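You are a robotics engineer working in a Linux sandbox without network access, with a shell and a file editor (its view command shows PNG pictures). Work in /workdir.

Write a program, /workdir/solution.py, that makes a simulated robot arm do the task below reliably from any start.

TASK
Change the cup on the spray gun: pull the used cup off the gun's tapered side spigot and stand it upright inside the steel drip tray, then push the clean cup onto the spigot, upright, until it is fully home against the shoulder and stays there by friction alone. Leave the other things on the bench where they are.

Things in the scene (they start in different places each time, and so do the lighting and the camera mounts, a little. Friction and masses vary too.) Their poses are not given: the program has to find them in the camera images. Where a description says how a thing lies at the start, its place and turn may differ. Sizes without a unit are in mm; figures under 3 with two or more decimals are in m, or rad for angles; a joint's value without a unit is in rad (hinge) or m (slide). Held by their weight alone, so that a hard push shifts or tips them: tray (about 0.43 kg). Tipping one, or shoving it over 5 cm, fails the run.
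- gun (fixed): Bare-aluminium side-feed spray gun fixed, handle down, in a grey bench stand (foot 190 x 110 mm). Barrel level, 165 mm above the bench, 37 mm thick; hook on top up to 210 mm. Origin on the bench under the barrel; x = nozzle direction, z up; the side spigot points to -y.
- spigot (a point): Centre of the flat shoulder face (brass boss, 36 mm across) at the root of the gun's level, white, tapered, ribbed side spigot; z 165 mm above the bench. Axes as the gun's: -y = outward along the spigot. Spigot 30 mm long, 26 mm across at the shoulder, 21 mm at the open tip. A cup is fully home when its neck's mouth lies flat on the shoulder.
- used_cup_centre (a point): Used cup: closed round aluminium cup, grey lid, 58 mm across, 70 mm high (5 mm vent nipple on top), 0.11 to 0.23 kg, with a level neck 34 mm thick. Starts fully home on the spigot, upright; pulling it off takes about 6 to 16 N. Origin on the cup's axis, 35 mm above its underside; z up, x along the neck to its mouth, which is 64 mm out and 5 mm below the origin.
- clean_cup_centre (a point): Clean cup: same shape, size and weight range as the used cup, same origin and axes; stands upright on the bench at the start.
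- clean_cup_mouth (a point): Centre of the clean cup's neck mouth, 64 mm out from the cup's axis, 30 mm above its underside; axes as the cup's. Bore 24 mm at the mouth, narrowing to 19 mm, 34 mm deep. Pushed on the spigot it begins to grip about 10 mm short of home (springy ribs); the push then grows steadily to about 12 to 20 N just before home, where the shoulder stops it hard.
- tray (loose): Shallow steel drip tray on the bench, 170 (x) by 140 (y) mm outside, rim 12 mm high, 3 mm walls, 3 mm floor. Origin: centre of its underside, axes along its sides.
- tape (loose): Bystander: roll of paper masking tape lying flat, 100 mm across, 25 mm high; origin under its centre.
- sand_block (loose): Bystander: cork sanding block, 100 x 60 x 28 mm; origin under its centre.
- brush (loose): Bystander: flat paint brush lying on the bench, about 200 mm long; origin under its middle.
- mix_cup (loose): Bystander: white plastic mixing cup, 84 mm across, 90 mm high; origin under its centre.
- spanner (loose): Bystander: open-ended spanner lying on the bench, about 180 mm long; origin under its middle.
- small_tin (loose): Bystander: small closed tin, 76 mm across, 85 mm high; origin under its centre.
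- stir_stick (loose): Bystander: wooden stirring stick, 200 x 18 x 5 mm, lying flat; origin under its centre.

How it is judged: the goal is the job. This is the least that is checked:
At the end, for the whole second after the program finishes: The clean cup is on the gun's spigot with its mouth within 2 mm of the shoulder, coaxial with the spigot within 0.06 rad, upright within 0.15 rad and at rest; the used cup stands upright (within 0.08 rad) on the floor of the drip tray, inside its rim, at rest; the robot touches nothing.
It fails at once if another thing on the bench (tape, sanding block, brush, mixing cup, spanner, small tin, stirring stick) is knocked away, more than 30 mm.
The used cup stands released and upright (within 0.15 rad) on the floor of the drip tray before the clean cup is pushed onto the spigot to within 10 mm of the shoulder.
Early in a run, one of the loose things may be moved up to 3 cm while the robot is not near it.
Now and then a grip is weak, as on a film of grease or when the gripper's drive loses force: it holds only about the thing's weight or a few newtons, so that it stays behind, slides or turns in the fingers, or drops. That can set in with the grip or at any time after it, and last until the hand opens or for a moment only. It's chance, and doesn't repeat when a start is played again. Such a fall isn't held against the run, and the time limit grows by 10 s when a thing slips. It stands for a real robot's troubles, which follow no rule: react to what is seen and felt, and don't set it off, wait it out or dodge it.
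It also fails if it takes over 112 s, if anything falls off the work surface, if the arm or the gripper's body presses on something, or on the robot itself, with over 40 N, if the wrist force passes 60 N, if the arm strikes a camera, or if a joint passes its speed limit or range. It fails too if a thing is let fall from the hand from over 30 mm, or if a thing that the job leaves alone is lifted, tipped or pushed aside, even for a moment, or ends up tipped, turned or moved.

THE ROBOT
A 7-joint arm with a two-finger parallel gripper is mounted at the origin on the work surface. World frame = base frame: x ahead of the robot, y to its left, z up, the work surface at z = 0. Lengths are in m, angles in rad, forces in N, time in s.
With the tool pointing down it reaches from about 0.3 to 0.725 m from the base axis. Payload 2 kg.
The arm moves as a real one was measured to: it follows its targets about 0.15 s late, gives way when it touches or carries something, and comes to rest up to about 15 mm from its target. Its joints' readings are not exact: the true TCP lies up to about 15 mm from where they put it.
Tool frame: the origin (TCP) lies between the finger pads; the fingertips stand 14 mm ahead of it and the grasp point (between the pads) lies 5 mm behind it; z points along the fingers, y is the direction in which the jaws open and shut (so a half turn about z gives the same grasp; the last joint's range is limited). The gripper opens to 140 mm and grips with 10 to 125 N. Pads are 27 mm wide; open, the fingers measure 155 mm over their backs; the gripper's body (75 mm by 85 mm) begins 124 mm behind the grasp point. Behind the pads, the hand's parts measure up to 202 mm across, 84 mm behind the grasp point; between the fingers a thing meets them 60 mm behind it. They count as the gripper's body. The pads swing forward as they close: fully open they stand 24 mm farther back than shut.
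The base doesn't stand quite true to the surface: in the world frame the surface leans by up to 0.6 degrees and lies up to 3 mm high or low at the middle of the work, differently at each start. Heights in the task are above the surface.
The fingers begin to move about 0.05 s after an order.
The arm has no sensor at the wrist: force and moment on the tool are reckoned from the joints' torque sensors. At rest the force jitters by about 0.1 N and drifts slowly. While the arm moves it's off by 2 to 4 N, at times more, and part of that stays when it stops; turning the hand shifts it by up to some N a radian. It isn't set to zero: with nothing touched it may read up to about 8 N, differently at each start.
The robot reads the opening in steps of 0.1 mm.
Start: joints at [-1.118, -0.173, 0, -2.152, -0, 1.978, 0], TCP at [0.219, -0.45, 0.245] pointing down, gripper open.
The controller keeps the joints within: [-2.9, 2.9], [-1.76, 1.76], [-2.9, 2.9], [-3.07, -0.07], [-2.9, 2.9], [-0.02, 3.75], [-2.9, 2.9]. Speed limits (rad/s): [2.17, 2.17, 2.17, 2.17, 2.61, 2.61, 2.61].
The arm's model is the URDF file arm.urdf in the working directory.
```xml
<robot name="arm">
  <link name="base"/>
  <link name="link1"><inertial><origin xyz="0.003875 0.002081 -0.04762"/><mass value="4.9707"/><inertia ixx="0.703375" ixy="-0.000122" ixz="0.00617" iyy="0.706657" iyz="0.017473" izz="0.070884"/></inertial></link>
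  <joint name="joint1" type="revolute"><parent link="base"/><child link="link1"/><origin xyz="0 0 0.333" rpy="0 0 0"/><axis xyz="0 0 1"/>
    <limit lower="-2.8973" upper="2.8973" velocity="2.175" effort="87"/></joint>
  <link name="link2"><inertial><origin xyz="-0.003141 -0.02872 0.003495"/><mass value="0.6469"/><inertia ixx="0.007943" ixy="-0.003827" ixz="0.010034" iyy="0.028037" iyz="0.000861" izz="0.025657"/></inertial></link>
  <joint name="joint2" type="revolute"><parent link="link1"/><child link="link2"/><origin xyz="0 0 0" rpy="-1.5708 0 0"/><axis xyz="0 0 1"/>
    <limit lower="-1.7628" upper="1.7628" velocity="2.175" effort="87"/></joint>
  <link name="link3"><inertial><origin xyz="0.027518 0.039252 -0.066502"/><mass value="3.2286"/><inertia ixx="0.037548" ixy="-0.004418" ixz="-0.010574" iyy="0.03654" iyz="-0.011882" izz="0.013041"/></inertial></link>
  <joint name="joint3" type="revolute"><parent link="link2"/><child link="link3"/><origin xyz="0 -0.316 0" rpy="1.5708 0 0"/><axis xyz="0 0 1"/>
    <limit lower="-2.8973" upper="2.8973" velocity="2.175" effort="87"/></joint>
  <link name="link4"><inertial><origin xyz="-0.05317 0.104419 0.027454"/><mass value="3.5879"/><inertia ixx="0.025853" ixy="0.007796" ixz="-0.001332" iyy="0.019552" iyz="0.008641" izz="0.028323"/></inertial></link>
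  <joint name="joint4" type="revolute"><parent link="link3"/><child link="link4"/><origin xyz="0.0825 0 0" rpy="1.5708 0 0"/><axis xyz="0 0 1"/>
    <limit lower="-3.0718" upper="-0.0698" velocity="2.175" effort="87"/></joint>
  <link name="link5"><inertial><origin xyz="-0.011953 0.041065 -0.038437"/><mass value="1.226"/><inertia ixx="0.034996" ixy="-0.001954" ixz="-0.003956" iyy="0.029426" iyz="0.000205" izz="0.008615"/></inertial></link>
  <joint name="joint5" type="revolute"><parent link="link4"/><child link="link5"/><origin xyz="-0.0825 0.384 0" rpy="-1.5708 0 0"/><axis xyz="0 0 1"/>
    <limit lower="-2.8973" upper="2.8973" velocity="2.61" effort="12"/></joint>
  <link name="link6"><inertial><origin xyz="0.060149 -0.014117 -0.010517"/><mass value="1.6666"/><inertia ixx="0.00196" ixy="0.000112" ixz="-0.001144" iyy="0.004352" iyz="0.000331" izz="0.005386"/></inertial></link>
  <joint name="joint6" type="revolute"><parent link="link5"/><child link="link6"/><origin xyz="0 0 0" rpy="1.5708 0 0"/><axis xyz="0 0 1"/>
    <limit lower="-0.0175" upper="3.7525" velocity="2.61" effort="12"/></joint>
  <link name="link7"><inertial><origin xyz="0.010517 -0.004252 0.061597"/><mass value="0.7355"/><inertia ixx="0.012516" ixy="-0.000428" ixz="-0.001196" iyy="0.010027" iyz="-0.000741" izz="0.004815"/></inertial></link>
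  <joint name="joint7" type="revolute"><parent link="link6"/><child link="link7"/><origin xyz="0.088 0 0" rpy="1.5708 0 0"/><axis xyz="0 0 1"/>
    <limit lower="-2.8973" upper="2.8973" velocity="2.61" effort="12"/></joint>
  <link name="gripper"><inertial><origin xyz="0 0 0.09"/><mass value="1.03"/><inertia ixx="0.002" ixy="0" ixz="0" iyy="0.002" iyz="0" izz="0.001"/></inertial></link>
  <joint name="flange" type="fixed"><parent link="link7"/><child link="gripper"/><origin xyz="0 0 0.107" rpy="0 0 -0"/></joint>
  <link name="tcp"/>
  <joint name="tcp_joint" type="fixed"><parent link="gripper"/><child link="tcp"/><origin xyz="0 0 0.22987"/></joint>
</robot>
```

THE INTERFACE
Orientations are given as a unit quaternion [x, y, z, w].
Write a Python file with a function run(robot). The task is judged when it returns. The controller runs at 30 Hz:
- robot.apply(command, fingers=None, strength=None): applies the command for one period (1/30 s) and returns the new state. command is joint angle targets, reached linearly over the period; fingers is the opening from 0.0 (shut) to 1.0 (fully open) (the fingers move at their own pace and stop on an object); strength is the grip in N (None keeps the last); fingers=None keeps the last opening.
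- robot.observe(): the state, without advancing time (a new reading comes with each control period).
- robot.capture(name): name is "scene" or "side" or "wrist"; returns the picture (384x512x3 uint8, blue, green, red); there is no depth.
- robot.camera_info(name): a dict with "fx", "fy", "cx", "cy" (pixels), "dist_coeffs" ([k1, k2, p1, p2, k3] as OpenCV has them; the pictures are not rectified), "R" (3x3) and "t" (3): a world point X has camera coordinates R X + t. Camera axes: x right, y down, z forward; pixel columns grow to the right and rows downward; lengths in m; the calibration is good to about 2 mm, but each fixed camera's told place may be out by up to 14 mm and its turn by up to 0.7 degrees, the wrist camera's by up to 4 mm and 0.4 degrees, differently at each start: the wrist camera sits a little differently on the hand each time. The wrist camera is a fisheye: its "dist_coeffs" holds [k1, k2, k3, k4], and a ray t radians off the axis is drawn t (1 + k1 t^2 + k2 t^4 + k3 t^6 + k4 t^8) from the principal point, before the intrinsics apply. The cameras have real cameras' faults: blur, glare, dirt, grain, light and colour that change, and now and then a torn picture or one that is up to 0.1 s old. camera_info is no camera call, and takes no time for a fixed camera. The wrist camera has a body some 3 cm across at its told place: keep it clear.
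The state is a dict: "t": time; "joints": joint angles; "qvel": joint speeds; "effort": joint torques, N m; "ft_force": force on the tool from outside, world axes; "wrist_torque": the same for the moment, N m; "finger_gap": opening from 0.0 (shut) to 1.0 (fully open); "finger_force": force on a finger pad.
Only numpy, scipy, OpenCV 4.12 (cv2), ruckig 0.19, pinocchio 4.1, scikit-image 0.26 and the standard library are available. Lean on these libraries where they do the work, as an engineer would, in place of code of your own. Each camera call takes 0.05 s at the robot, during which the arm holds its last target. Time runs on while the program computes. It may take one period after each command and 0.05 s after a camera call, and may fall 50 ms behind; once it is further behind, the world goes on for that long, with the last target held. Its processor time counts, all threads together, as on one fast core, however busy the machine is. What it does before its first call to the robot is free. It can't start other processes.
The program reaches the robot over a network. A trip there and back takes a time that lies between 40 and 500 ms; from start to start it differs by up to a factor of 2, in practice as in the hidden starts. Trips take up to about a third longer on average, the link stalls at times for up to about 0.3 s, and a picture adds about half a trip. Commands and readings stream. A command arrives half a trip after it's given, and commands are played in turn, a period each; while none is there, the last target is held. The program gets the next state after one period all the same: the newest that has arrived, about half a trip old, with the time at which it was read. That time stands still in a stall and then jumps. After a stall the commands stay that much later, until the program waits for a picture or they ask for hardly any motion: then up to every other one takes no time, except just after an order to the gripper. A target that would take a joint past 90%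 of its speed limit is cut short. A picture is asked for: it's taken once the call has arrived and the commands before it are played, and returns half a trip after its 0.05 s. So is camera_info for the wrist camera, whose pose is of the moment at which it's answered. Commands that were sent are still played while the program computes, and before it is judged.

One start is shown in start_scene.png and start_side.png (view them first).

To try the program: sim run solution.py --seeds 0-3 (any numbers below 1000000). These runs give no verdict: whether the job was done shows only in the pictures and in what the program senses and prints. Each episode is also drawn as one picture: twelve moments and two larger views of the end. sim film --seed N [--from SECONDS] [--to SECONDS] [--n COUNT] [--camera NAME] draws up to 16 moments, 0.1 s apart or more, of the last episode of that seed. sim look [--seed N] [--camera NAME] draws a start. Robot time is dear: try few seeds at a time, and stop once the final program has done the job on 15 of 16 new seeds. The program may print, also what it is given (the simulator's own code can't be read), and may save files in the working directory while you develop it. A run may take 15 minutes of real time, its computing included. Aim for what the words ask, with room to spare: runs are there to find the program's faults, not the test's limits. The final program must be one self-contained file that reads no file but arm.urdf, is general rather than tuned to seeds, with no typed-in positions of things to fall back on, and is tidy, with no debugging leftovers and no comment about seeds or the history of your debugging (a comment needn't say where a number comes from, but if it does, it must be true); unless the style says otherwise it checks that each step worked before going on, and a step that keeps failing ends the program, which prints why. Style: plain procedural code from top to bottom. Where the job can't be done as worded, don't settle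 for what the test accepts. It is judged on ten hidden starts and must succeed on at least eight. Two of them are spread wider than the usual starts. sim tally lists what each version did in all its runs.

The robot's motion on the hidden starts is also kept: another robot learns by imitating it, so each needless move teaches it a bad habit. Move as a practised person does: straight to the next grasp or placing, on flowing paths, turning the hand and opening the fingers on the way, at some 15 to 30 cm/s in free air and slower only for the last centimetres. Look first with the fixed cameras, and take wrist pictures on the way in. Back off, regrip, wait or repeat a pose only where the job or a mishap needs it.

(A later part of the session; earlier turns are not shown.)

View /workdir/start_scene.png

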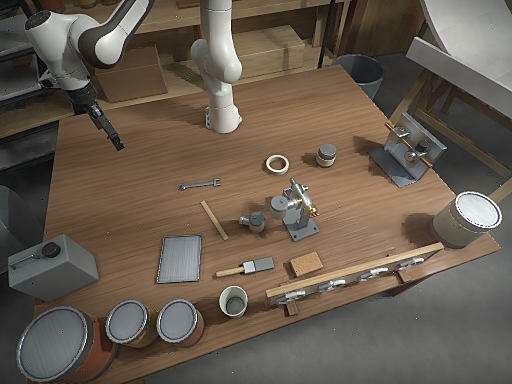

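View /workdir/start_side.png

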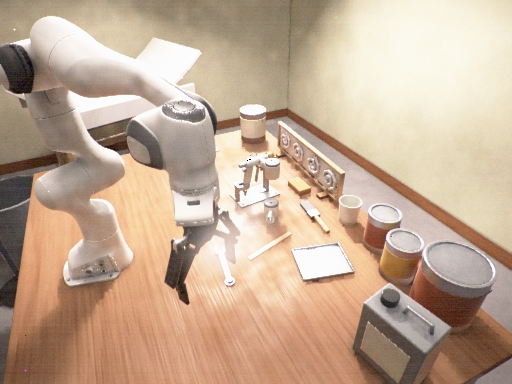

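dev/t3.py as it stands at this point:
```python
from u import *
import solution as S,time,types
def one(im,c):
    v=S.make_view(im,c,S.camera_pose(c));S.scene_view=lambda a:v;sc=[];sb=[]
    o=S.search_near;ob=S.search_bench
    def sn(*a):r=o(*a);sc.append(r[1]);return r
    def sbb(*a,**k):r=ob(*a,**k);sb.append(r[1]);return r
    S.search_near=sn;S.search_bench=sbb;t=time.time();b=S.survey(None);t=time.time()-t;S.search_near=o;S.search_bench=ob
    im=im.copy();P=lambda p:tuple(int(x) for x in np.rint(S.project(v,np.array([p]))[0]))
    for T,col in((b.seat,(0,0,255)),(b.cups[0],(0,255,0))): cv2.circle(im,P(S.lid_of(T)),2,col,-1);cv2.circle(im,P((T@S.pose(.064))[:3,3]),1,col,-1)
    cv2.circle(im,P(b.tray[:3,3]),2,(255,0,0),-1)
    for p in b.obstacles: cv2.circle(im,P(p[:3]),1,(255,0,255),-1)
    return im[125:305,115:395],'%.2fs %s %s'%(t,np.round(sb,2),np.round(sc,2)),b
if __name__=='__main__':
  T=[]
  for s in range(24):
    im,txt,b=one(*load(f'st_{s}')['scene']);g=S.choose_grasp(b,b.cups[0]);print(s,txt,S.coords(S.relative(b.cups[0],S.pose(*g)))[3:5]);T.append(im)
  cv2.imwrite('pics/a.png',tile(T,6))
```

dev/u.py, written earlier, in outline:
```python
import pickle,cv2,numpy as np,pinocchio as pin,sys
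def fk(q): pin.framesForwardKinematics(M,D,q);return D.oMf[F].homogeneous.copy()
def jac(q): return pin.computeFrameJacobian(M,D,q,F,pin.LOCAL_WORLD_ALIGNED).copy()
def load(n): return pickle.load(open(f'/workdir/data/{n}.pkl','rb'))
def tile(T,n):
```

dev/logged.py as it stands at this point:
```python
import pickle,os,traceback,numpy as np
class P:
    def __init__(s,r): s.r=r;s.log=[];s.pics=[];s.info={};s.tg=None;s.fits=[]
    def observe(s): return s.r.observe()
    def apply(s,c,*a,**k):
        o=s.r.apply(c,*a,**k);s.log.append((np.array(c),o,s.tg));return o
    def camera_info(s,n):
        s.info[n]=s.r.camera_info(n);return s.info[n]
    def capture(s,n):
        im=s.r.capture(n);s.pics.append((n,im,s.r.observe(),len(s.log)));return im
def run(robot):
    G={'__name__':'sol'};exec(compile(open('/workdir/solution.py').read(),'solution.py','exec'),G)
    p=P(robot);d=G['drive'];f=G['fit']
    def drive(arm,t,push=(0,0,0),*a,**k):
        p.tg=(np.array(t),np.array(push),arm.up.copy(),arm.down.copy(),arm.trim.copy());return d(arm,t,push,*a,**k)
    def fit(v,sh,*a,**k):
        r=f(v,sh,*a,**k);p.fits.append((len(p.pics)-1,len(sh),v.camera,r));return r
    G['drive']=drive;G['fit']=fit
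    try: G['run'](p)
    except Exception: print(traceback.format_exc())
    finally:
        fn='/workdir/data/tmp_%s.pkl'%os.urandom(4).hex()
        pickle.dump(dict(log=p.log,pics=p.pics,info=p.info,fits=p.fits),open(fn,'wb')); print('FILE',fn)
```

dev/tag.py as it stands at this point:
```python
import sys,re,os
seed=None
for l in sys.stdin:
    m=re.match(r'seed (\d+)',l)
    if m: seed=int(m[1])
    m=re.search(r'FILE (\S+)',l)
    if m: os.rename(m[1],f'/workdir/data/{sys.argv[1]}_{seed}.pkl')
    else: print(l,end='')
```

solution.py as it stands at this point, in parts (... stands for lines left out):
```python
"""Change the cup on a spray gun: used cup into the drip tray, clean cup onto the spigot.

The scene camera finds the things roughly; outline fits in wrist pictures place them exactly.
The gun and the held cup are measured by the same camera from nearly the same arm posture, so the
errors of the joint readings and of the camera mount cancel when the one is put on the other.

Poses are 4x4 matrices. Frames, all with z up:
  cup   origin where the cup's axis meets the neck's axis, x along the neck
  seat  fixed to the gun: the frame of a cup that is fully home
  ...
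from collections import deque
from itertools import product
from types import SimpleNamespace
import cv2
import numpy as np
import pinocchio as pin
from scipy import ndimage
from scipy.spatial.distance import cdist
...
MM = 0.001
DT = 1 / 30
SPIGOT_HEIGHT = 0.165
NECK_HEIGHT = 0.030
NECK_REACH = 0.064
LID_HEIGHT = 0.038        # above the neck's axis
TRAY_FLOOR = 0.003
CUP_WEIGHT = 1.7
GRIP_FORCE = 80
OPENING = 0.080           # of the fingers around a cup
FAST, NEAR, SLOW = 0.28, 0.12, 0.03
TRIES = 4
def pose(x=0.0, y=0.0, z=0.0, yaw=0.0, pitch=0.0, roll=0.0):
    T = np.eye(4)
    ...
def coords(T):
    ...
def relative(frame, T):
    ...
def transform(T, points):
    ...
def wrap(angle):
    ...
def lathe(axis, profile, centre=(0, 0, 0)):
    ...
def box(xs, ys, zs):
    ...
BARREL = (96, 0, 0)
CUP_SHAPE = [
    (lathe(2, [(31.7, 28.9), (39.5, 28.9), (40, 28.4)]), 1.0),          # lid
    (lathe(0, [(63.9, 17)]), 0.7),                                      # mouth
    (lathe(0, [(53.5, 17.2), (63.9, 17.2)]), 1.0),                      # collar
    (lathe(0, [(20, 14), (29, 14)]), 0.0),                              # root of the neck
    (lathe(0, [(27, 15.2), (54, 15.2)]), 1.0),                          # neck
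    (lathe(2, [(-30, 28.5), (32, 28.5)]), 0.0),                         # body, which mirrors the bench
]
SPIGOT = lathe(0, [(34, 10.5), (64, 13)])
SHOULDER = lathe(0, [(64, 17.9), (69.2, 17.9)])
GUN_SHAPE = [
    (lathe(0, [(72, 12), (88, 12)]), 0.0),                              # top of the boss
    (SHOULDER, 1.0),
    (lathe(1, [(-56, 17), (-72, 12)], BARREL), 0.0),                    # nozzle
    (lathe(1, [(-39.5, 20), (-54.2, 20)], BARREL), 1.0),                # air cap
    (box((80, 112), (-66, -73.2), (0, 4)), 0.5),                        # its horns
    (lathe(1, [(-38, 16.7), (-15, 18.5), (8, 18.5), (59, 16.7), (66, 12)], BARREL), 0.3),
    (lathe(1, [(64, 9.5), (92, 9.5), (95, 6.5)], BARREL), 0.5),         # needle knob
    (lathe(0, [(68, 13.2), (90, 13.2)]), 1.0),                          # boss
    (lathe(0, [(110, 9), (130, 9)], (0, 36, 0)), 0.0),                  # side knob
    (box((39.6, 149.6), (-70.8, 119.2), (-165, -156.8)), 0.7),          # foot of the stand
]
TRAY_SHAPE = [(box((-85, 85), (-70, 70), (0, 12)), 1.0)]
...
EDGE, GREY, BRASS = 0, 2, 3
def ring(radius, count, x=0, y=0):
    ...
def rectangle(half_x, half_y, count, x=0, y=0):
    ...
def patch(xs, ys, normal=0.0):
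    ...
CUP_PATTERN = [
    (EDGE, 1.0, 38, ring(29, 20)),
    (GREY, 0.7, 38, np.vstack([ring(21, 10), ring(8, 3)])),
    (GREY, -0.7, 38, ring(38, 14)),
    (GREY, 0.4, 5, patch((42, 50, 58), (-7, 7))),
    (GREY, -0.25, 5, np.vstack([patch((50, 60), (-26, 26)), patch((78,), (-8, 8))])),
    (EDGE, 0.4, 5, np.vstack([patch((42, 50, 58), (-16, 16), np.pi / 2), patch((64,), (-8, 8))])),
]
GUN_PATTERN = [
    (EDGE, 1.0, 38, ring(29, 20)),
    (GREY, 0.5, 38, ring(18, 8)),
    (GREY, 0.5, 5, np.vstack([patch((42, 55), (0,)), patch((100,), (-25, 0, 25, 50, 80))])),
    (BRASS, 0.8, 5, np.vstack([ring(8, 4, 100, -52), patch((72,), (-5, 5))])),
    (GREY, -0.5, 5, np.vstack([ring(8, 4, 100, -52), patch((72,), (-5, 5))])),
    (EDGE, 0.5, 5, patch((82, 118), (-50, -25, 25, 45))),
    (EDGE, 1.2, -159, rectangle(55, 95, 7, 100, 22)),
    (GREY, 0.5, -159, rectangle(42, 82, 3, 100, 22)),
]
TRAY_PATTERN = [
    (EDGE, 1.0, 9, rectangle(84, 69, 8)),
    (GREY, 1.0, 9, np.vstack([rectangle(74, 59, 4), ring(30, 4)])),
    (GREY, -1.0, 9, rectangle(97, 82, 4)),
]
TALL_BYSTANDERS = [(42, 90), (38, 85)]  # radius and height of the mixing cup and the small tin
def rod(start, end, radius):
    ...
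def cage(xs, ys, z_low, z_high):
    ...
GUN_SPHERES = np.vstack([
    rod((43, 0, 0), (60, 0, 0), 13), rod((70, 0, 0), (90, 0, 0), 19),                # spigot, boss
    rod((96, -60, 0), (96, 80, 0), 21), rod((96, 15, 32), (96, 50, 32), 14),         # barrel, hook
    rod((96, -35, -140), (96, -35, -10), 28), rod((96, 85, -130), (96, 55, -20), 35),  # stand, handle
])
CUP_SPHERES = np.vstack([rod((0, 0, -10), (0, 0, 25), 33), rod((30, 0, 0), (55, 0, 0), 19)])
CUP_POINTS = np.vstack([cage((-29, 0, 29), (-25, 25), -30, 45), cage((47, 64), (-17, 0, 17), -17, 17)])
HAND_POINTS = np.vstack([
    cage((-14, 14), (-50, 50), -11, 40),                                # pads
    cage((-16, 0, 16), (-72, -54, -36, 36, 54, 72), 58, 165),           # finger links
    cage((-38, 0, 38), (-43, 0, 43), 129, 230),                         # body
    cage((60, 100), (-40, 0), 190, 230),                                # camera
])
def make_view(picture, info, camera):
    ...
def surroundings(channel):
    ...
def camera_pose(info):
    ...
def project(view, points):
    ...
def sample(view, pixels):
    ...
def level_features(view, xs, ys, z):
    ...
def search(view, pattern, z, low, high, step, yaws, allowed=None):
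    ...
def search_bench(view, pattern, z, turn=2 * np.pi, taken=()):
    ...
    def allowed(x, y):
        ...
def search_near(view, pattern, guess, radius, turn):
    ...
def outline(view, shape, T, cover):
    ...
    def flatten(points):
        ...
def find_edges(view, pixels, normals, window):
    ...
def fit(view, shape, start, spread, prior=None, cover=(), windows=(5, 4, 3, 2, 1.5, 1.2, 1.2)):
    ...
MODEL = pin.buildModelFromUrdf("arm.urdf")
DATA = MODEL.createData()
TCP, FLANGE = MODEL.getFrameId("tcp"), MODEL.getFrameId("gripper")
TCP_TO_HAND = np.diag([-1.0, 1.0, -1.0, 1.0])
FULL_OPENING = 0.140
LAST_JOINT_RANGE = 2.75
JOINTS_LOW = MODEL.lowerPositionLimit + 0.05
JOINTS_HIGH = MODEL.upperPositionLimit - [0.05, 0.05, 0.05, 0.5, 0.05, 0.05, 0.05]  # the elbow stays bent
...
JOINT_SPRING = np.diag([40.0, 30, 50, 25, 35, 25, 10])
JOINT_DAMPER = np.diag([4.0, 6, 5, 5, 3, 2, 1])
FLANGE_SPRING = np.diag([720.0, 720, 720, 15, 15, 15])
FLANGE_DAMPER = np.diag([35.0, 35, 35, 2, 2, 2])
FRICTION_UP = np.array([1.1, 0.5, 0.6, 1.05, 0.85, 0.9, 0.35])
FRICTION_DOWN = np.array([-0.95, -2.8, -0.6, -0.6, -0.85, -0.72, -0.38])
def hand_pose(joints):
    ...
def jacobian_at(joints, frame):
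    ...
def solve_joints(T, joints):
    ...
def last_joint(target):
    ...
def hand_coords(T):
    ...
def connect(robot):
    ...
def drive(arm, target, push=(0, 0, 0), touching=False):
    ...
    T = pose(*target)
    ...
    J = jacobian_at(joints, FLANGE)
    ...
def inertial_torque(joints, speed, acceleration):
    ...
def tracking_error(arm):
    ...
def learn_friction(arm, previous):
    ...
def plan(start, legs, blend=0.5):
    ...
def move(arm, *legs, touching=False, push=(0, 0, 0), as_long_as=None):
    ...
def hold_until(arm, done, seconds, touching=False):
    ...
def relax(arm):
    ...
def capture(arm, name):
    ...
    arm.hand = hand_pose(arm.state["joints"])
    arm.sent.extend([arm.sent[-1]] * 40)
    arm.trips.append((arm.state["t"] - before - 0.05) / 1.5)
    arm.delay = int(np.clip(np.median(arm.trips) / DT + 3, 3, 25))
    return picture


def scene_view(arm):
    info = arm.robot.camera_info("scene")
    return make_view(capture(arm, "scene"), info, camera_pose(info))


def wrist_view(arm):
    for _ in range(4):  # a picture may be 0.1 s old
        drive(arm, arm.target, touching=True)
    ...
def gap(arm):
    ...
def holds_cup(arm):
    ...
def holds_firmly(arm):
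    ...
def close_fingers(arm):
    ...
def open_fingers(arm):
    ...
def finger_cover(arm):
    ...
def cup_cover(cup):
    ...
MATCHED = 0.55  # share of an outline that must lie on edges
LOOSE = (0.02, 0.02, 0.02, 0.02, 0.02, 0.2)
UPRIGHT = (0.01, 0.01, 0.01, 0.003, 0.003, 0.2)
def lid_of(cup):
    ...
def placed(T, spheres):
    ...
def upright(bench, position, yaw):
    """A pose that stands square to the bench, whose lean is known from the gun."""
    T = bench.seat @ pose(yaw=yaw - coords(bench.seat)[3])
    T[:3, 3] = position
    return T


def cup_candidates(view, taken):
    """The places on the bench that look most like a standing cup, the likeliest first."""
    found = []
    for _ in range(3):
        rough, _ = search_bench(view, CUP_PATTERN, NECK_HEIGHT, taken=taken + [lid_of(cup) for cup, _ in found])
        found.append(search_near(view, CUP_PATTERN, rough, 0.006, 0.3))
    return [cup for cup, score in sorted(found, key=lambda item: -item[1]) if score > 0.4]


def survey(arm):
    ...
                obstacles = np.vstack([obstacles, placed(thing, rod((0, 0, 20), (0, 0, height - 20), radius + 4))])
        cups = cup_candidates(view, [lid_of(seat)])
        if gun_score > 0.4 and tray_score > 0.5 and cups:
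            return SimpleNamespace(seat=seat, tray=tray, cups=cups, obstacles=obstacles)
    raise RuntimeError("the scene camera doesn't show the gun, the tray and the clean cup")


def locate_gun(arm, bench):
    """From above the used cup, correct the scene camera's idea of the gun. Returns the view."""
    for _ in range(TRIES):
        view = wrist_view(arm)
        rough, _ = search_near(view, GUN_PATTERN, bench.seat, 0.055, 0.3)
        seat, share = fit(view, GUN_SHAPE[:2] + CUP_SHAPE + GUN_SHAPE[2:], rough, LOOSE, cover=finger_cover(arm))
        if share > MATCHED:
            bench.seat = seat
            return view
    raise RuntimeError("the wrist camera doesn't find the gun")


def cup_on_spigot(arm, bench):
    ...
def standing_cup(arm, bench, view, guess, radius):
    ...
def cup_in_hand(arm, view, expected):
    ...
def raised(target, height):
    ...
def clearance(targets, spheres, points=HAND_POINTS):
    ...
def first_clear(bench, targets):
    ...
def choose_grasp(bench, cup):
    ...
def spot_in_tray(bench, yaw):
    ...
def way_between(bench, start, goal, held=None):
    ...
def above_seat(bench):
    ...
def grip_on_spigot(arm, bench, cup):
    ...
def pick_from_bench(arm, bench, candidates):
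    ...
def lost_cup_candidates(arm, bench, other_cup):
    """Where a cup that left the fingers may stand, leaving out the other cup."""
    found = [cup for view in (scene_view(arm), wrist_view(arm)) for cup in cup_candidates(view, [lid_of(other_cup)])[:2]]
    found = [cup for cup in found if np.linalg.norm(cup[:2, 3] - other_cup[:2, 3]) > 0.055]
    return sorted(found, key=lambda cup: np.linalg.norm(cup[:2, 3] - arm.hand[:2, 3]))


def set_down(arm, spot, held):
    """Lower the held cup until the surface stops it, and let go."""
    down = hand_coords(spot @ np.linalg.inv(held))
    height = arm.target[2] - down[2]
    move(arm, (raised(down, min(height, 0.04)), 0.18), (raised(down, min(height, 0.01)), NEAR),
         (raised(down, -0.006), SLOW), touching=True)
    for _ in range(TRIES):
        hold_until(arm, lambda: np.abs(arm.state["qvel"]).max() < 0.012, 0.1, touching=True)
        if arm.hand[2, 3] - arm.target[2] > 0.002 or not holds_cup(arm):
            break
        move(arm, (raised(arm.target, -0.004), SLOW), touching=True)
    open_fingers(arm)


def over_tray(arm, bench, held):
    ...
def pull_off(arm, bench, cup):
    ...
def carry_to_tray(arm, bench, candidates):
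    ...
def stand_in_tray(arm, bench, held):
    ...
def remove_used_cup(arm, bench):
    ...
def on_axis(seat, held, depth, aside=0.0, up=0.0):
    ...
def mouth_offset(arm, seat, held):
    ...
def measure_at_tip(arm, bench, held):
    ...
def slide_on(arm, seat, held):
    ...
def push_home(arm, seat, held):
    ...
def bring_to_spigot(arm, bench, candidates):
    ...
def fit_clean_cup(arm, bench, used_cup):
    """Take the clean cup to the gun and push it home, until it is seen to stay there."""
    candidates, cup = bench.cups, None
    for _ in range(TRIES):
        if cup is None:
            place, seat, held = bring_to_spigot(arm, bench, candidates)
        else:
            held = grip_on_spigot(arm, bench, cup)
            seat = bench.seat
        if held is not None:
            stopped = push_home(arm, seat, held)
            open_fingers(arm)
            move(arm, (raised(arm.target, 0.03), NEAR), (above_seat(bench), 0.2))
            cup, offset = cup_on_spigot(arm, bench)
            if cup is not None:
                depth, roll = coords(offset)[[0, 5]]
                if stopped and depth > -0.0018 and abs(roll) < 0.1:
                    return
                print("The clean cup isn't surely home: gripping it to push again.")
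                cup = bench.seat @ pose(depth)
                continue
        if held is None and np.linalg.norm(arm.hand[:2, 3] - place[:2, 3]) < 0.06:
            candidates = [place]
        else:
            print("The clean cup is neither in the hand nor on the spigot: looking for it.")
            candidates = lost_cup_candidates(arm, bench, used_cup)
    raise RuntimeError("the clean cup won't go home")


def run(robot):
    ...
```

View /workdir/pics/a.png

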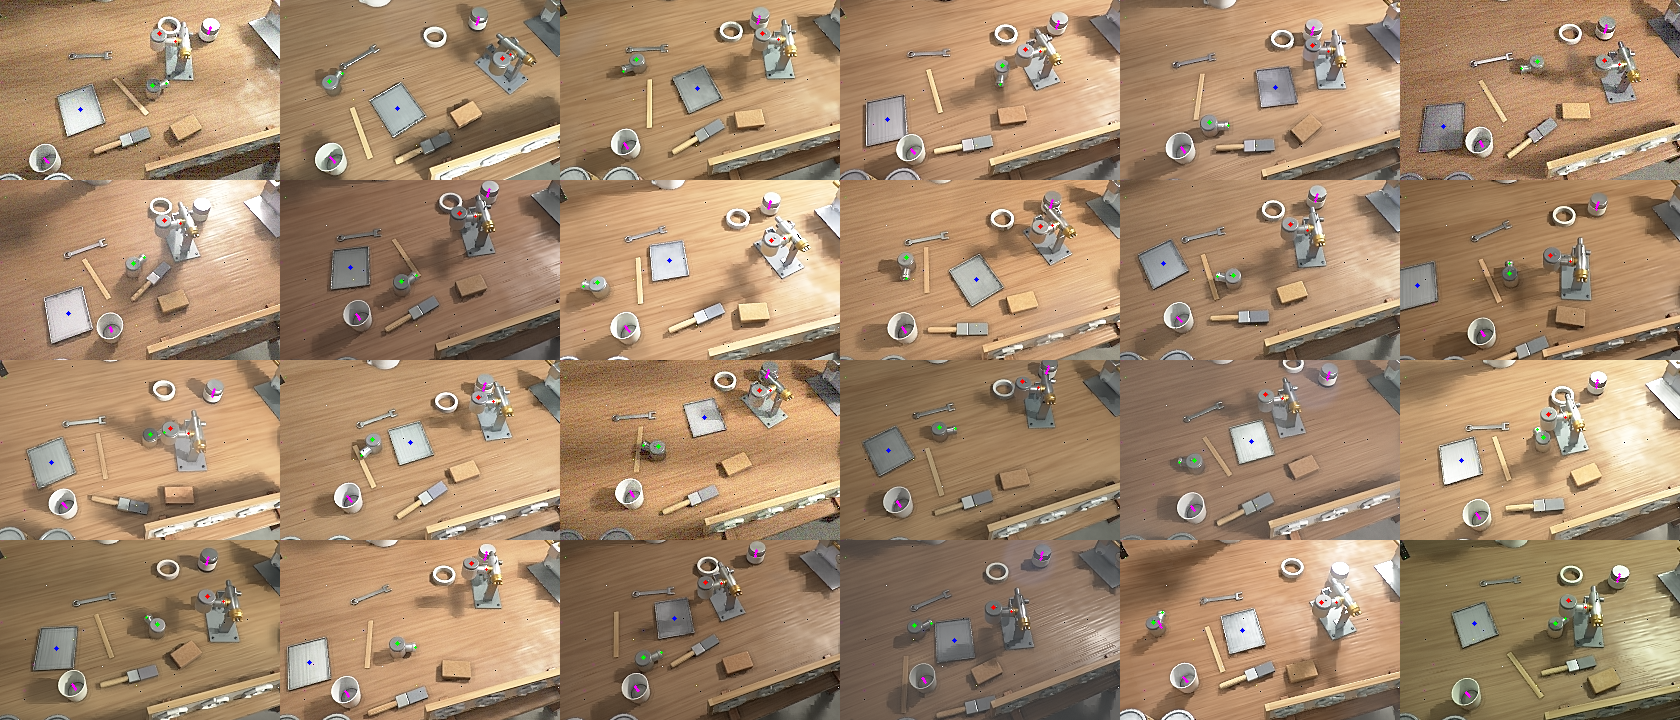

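```bash
cd /workdir; cat > dev/t4.py <<'E'
from t3 import *
w=load('a_1')['info']['wrist']
for s in range(24):
    o=load(f'st_{s}');_,txt,b=one(*o['scene']);out=[]
    for im,c in(o['scene'],o['side'],(o['wrist'],w)):
        v=S.make_view(im,c,S.camera_pose(c));out.append(np.round([S.search_near(v,S.CUP_PATTERN,k,.024,.5)[1] for k in b.cups],2))
    print(s,*out,[k[:2,3].round(2).tolist() for k in b.cups])
E
python3 dev/t4.py
cat > dev/t5.py <<'E'
from u import *
import solution as S,types
mo=S.pose(.064);R=[]
for s in [1,2,4,5,6,7,8,10,11]:
    o=load(f'a_{s}');W=[p for p in o['pics'] if p[0]=='wrist'];mount=S.relative(S.hand_pose(W[0][2]['joints']),o['fits'][0][2])
    arm=types.SimpleNamespace()
    def use(i):
        arm.state=W[i][2];arm.hand=S.hand_pose(arm.state['joints']);v=S.make_view(W[i][1],o['info']['wrist'],arm.hand@mount);S.wrist_view=lambda a:v;return v
    b=types.SimpleNamespace(seat=S.pose(*S.coords(o['fits'][0][3][0])[:2]+.01,.165,S.coords(o['fits'][0][3][0])[3]+.05));use(0);S.locate_gun(arm,b);h=b.seat
    v=use(1);A,m=S.fit(v,S.GUN_SHAPE,h,S.LOOSE,cover=S.cup_cover(h@S.pose(-.005)));b.seat=A
    c,m2=S.fit(v,S.CUP_SHAPE,h,S.UPRIGHT,cover=S.finger_cover(arm)+[S.transform(A,S.SHOULDER)])
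    v=use(5);B,m3=S.fit(v,[(S.SPIGOT,1.)]+S.GUN_SHAPE,A,S.LOOSE,cover=S.cup_cover(o['fits'][7][3][0]))
    use(7);_,off=S.cup_on_spigot(arm,b)
    R.append([S.coords(S.relative(A@mo,x@mo))*1e3 for x in(h,c,B)]+[S.coords(off)*1e3]);print(s,m,m2,m3)
for n,r in zip(('hover','cupA','B','final'),np.transpose(R,(1,0,2))):print(n,r.mean(0).round(1),r.std(0).round(1))
E
python3 dev/t5.py
```

```text
0 [0.67 0.6  0.52] [0.6  0.31 0.23] [0.66 0.19 0.23] [[0.59, 0.05], [0.75, -0.06], [0.75, -0.1]]
1 [0.7  0.6  0.53] [0.81 0.19 0.22] [0.79 0.11 0.17] [[0.46, -0.3], [0.8, 0.0], [0.8, -0.04]]
2 [0.73 0.59 0.56] [0.76 0.31 0.36] [0.78 0.12 0.42] [[0.42, -0.21], [0.76, -0.01], [0.75, -0.28]]
3 [0.77 0.6  0.59] [0.5  0.06 0.28] [0.65 0.1  0.2 ] [[0.55, 0.09], [0.4, 0.41], [0.8, -0.07]]
4 [0.75 0.61 0.57] [0.62 0.26 0.29] [0.7  0.21 0.24] [[0.64, -0.19], [0.78, -0.04], [0.77, -0.07]]
5 [0.79 0.59 0.52] [0.54 0.25 0.04] [0.66 0.17 0.05] [[0.49, 0.01], [0.75, -0.03], [0.39, 0.36]]
6 [0.67 0.53 0.5 ] [0.48 0.36 0.22] [0.62 0.35 0.15] [[0.57, -0.01], [0.78, -0.16], [0.63, 0.09]]
7 [0.73 0.6  0.53] [0.51 0.26 0.25] [0.57 0.19 0.23] [[0.62, -0.09], [0.73, -0.04], [0.73, -0.08]]
8 [0.7  0.62 0.54] [0.78 0.15 0.14] [0.81 0.13 0.14] [[0.55, -0.38], [0.76, -0.02], [0.77, -0.06]]
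9 [0.72 0.57 0.55] [0.54 0.25 0.21] [0.67 0.18 0.16] [[0.47, -0.23], [0.8, -0.06], [0.79, -0.1]]
10 [0.78 0.58 0.58] [0.77 0.3  0.25] [0.67 0.18 0.2 ] [[0.62, -0.09], [0.78, -0.08], [0.79, -0.04]]
11 [0.73 0.54 0.52] [0.73 0.38 0.23] [0.81 0.3  0.39] [[0.57, -0.12], [0.82, -0.09], [0.77, -0.24]]
12 [0.59 0.59 0.54] [0.43 0.3  0.25] [0.44 0.34 0.23] [[0.56, 0.04], [0.75, -0.3], [0.8, -0.08]]
13 [0.78 0.58 0.52] [0.37 0.25 0.24] [0.79 0.19 0.16] [[0.49, -0.16], [0.75, 0.01], [0.76, -0.03]]
14 [0.69 0.57 0.53] [0.8  0.21 0.4 ] [0.78 0.14 0.39] [[0.56, -0.14], [0.78, -0.02], [0.72, -0.25]]
15 [0.74 0.6  0.54] [0.71 0.2  0.35] [0.69 0.2  0.34] [[0.47, -0.11], [0.77, -0.05], [0.72, -0.3]]
16 [0.67 0.59 0.59] [0.78 0.28 0.33] [0.8  0.2  0.36] [[0.58, -0.23], [0.8, -0.05], [0.76, -0.26]]
17 [0.71 0.57 0.53] [0.46 0.22 0.19] [0.56 0.2  0.21] [[0.55, 0.03], [0.8, -0.02], [0.79, -0.06]]
18 [0.75 0.6  0.52] [0.48 0.21 0.17] [0.44 0.1  0.1 ] [[0.6, 0.06], [0.76, -0.03], [0.76, -0.07]]
19 [0.74 0.59 0.53] [0.71 0.37 0.41] [0.65 0.2  0.2 ] [[0.61, -0.09], [0.8, -0.08], [0.8, -0.12]]
20 [0.74 0.58 0.56] [0.64 0.27 0.21] [0.76 0.16 0.24] [[0.65, -0.23], [0.68, 0.01], [0.33, 0.38]]
21 [0.69 0.49 0.42] [0.44 0.08 0.1 ] [0.59 0.15 0.07] [[0.5, -0.22], [0.71, 0.13], [0.4, 0.3]]
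22 [0.63 0.62 0.56] [0.77 0.28 0.22] [0.8  0.14 0.15] [[0.45, -0.38], [0.74, -0.03], [0.74, -0.07]]
23 [0.69 0.59 0.57] [0.38 0.21 0.05] [0.54 0.17 0.01] [[0.56, 0.06], [0.73, 0.12], [0.38, 0.4]]
1 0.8614025400331309 0.8129496402877698 0.8594395957740009
2 0.8395261173936458 0.8070175438596491 0.7892376681614349
4 0.8541882109617371 0.7058823529411765 0.8135371179039301
5 0.8617434758467518 0.7787610619469026 0.782232346241458
6 0.8866631523458092 0.7631578947368421 0.8033080017881091
7 0.856758212170167 0.7983193277310925 0.8246636771300448
8 0.8040540540540538 0.8133971291866028 0.8251001335113485
10 0.8489442338927993 0.7950819672131147 0.8360000000000001
11 0.8639053254437871 0.868421052631579 0.8461538461538463
hover [-2.  -0.5 -0.9  0.5  1.8  1.7] [0.3 0.6 1.2 3.1 1.5 1.1]
cupA [ -0.3  -0.   -0.1 -16.1   1.8   1.5] [ 0.3  0.4  0.4 20.   1.6  1.2]
B [ 0.5  0.5 -0.8 -1.1  4.8  2.3] [0.1 0.3 0.4 1.2 1.6 1.4]
final [-1.3 -0.1  0.7 -2.6 -1.2 10.2] [0.3 0.2 0.5 1.8 1.7 8.3]
```

```bash
cd /workdir; cat > dev/ed.py <<'E'
s=open('/workdir/solution.py').read()
def rep(a,b):
    global s
    assert s.count(a)==1,(s.count(a),a)
    s=s.replace(a,b)
def between(a,b,new):
    global s
    i=s.index(a);j=s.index(b,i) if b else len(s);s=s[:i]+new+s[j:]
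def save(): open('/workdir/solution.py','w').write(s)
E
python3 - <<'E'
s=open('dev/t5.py').read()
s=s.replace("    R.append([","""    use(0);_,off0=S.cup_on_spigot(arm,b)
    use(1);hA=S.relative(arm.hand,A);v=use(6);C,_=S.fit(v,S.GUN_SHAPE,A,S.LOOSE,cover=S.cup_cover(A@S.pose(-.005)));hC=S.relative(arm.hand,C)
    v=use(3);cup=S.standing_cup(arm,b,v,S.pose(*S.coords(o['fits'][5][3][0])[:4]),.05);use(4);e=S.relative(arm.hand,cup);e[1,3]=hA[1,3];v=use(5)
    ex=[S.coords(S.relative(hC@mo,S.relative(arm.hand,S.fit(v,S.CUP_SHAPE,arm.hand@e,(.01,sy,.01,.003,.003,.2),cover=S.finger_cover(arm))[0])@mo))*1e3 for sy in(.01,.0001)]+[S.coords(S.relative(hC@mo,e@mo))*1e3]
    print('dy',(hC[1,3]-hA[1,3])*1e3)
    R.append([""").replace("[S.coords(off)*1e3]","[S.coords(off)*1e3,S.coords(off0)*1e3]+ex").replace("'final')","'final','start','loose y','tight y','expected')")
open('dev/t5.py','w').write(s)
E
python3 dev/t5.py | grep -v '^[0-9]'
```

```text
dy 0.8093492038290669
dy 0.28967595508829996
dy 1.0334236570150594
dy 0.2440469525155587
dy 0.741338235783449
dy 1.2502011193834675
dy 0.9880174240076889
dy 1.7114917808388825
dy 0.64707258109301
hover [-2.  -0.5 -0.9  0.5  1.8  1.7] [0.3 0.6 1.2 3.1 1.5 1.1]
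cupA [ -0.3  -0.   -0.1 -16.1   1.8   1.5] [ 0.3  0.4  0.4 20.   1.6  1.2]
B [ 0.5  0.5 -0.8 -1.1  4.8  2.3] [0.1 0.3 0.4 1.2 1.6 1.4]
final [-1.3 -0.1  0.7 -2.6 -1.2 10.2] [0.3 0.2 0.5 1.8 1.7 8.3]
start [-0.5 -0.   0.6 -1.2 -1.1  5. ] [ 0.6  0.5  0.6  6.   1.5 18. ]
loose y [  0.2  -0.3   0.2 -12.6  12.8   6.8] [ 0.6  0.4  0.5 12.3 10.8  7.8]
tight y [ 0.4 -0.   1.  12.7 12.9  6.6] [ 0.6  0.4  0.6  6.5 10.7  7.9]
expected [-0.1 -1.1  0.4 -3.5 12.6  7.2] [ 1.3  0.8  0.8 13.5 10.7  7.9]
```

```bash
cd /workdir; python3 - <<'E'
exec(open('dev/ed.py').read())
rep('''def scene_view(arm):
    info = arm.robot.camera_info("scene")
    return make_view(capture(arm, "scene"), info, camera_pose(info))''','''def fixed_view(arm, name):
    info = arm.robot.camera_info(name)
    return make_view(capture(arm, name), info, camera_pose(info))''')
between("def cup_candidates","def locate_gun",'''def cup_candidates(view, other_view, taken):
    """Places that look like a standing cup, with their scores. The other view marks down flat look-alikes."""
    found = []
    for _ in range(3):
        rough, _ = search_bench(view, CUP_PATTERN, NECK_HEIGHT, taken=taken + [lid_of(cup) for _, cup in found])
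        cup, score = search_near(view, CUP_PATTERN, rough, 0.006, 0.3)
        found.append((score + 0.7 * search_near(other_view, CUP_PATTERN, cup, 0.024, 0.5)[1], cup))
    return found


def likeliest_first(candidates):
    return [cup for score, cup in sorted(candidates, key=lambda item: -item[0])[:3] if score > 0.55]


def tall_bystanders(view, taken):
    """Spheres around the things that stand high enough for the finger links to meet."""
    spheres = np.empty((0, 4))
    for radius, height in TALL_BYSTANDERS:
        pattern = [(EDGE, 1.0, height, ring(radius, 24)), (GREY, 0.7, height, ring(radius - 8, 16)),
                   (GREY, 0.3, height, ring(12, 4)), (GREY, -0.7, height, ring(radius + 9, 16))]
        thing, score = search_bench(view, pattern, 0.0, 0.01, taken)
        if score > 0.5:
            taken = taken + [thing[:3, 3] + (0, 0, height * MM)]
            spheres = np.vstack([spheres, placed(thing, rod((0, 0, 20), (0, 0, height - 20), radius + 4))])
    return spheres


def survey(arm):
    """Find the gun, the tray, the clean cup and the tall bystanders with the fixed cameras."""
    for _ in range(TRIES):
        scene, side = fixed_view(arm, "scene"), fixed_view(arm, "side")
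        seat, gun_score = search_bench(scene, GUN_PATTERN, SPIGOT_HEIGHT)
        tray, tray_score = search_bench(scene, TRAY_PATTERN, 0.0, np.pi)
        cups = likeliest_first(cup_candidates(scene, side, [lid_of(seat)]))
        if gun_score > 0.4 and tray_score > 0.5 and cups:
            obstacles = tall_bystanders(scene, [lid_of(seat), lid_of(cups[0])])
            return SimpleNamespace(seat=seat, tray=tray, cups=cups, obstacles=obstacles)
    raise RuntimeError("the fixed cameras don't show the gun, the tray and the clean cup")


''')
between("    found = [cup for view in (scene_view","def set_down",'''    scene, wrist = fixed_view(arm, "scene"), wrist_view(arm)
    taken = [lid_of(other_cup)]
    found = cup_candidates(scene, wrist, taken) + cup_candidates(wrist, scene, taken)
    return likeliest_first([(score, cup) for score, cup in found
                            if np.linalg.norm(cup[:2, 3] - other_cup[:2, 3]) > 0.055])


''')
rep("The scene camera finds the things roughly","The fixed cameras find the things roughly")
rep("depth > -0.0018 and","depth > -0.003 and")
rep(" of the gun. Returns the view."," of the gun.");rep("            return view\n","            return\n")
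save()
E
sim run dev/logged.py --seeds 9,12,17,20 | python3 dev/tag.py b
```

```text
seed 9: ran (61.99 s, 1.48 s of it while the program computed)
  peaks (forces smoothed over 0.04 s; joint_speed as a share of its limit): {'wrist_N': 34.56, 'joint_speed': 0.43}
  printed:
    The mouth butts against the spigot's tip: trying beside it.
    The mouth butts against the spigot's tip: trying beside it.
    The mouth butts against the spigot's tip: trying beside it.
    The mouth butts against the spigot's tip: trying beside it.
    The mouth butts against the spigot's tip: trying beside it.
    The clean cup sits badly in the fingers: putting it down to grip it anew.
    Done: the used cup stands in the tray and the clean cup is home.
seed 12: ran (34.08 s, 1.04 s of it while the program computed)
  peaks (forces smoothed over 0.04 s; joint_speed as a share of its limit): {'wrist_N': 34.47, 'joint_speed': 0.51}
  printed:
    The grip on the spigot's cup is weak: gripping again.
    Done: the used cup stands in the tray and the clean cup is home.
seed 17: ran (41.8 s, 1.29 s of it while the program computed)
  peaks (forces smoothed over 0.04 s; joint_speed as a share of its limit): {'wrist_N': 33.68, 'joint_speed': 0.83}
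  printed:
    The grip on the spigot's cup is weak: gripping again.
    The grip on the spigot's cup is weak: gripping again.
    The grip on the spigot's cup is weak: gripping again.
    Done: the used cup stands in the tray and the clean cup is home.
seed 20: ran (27.34 s, 1.07 s of it while the program computed)
  peaks (forces smoothed over 0.04 s; joint_speed as a share of its limit): {'wrist_N': 33.94, 'joint_speed': 0.51}
  printed:
    Done: the used cup stands in the tray and the clean cup is home.
seed 9 drawn, picture: /workdir/pics/film_41_9.png
seed 12 drawn, picture: /workdir/pics/film_41_12.png
seed 17 drawn, picture: /workdir/pics/film_41_17.png
seed 20 drawn, picture: /workdir/pics/film_41_20.png
4 run
```

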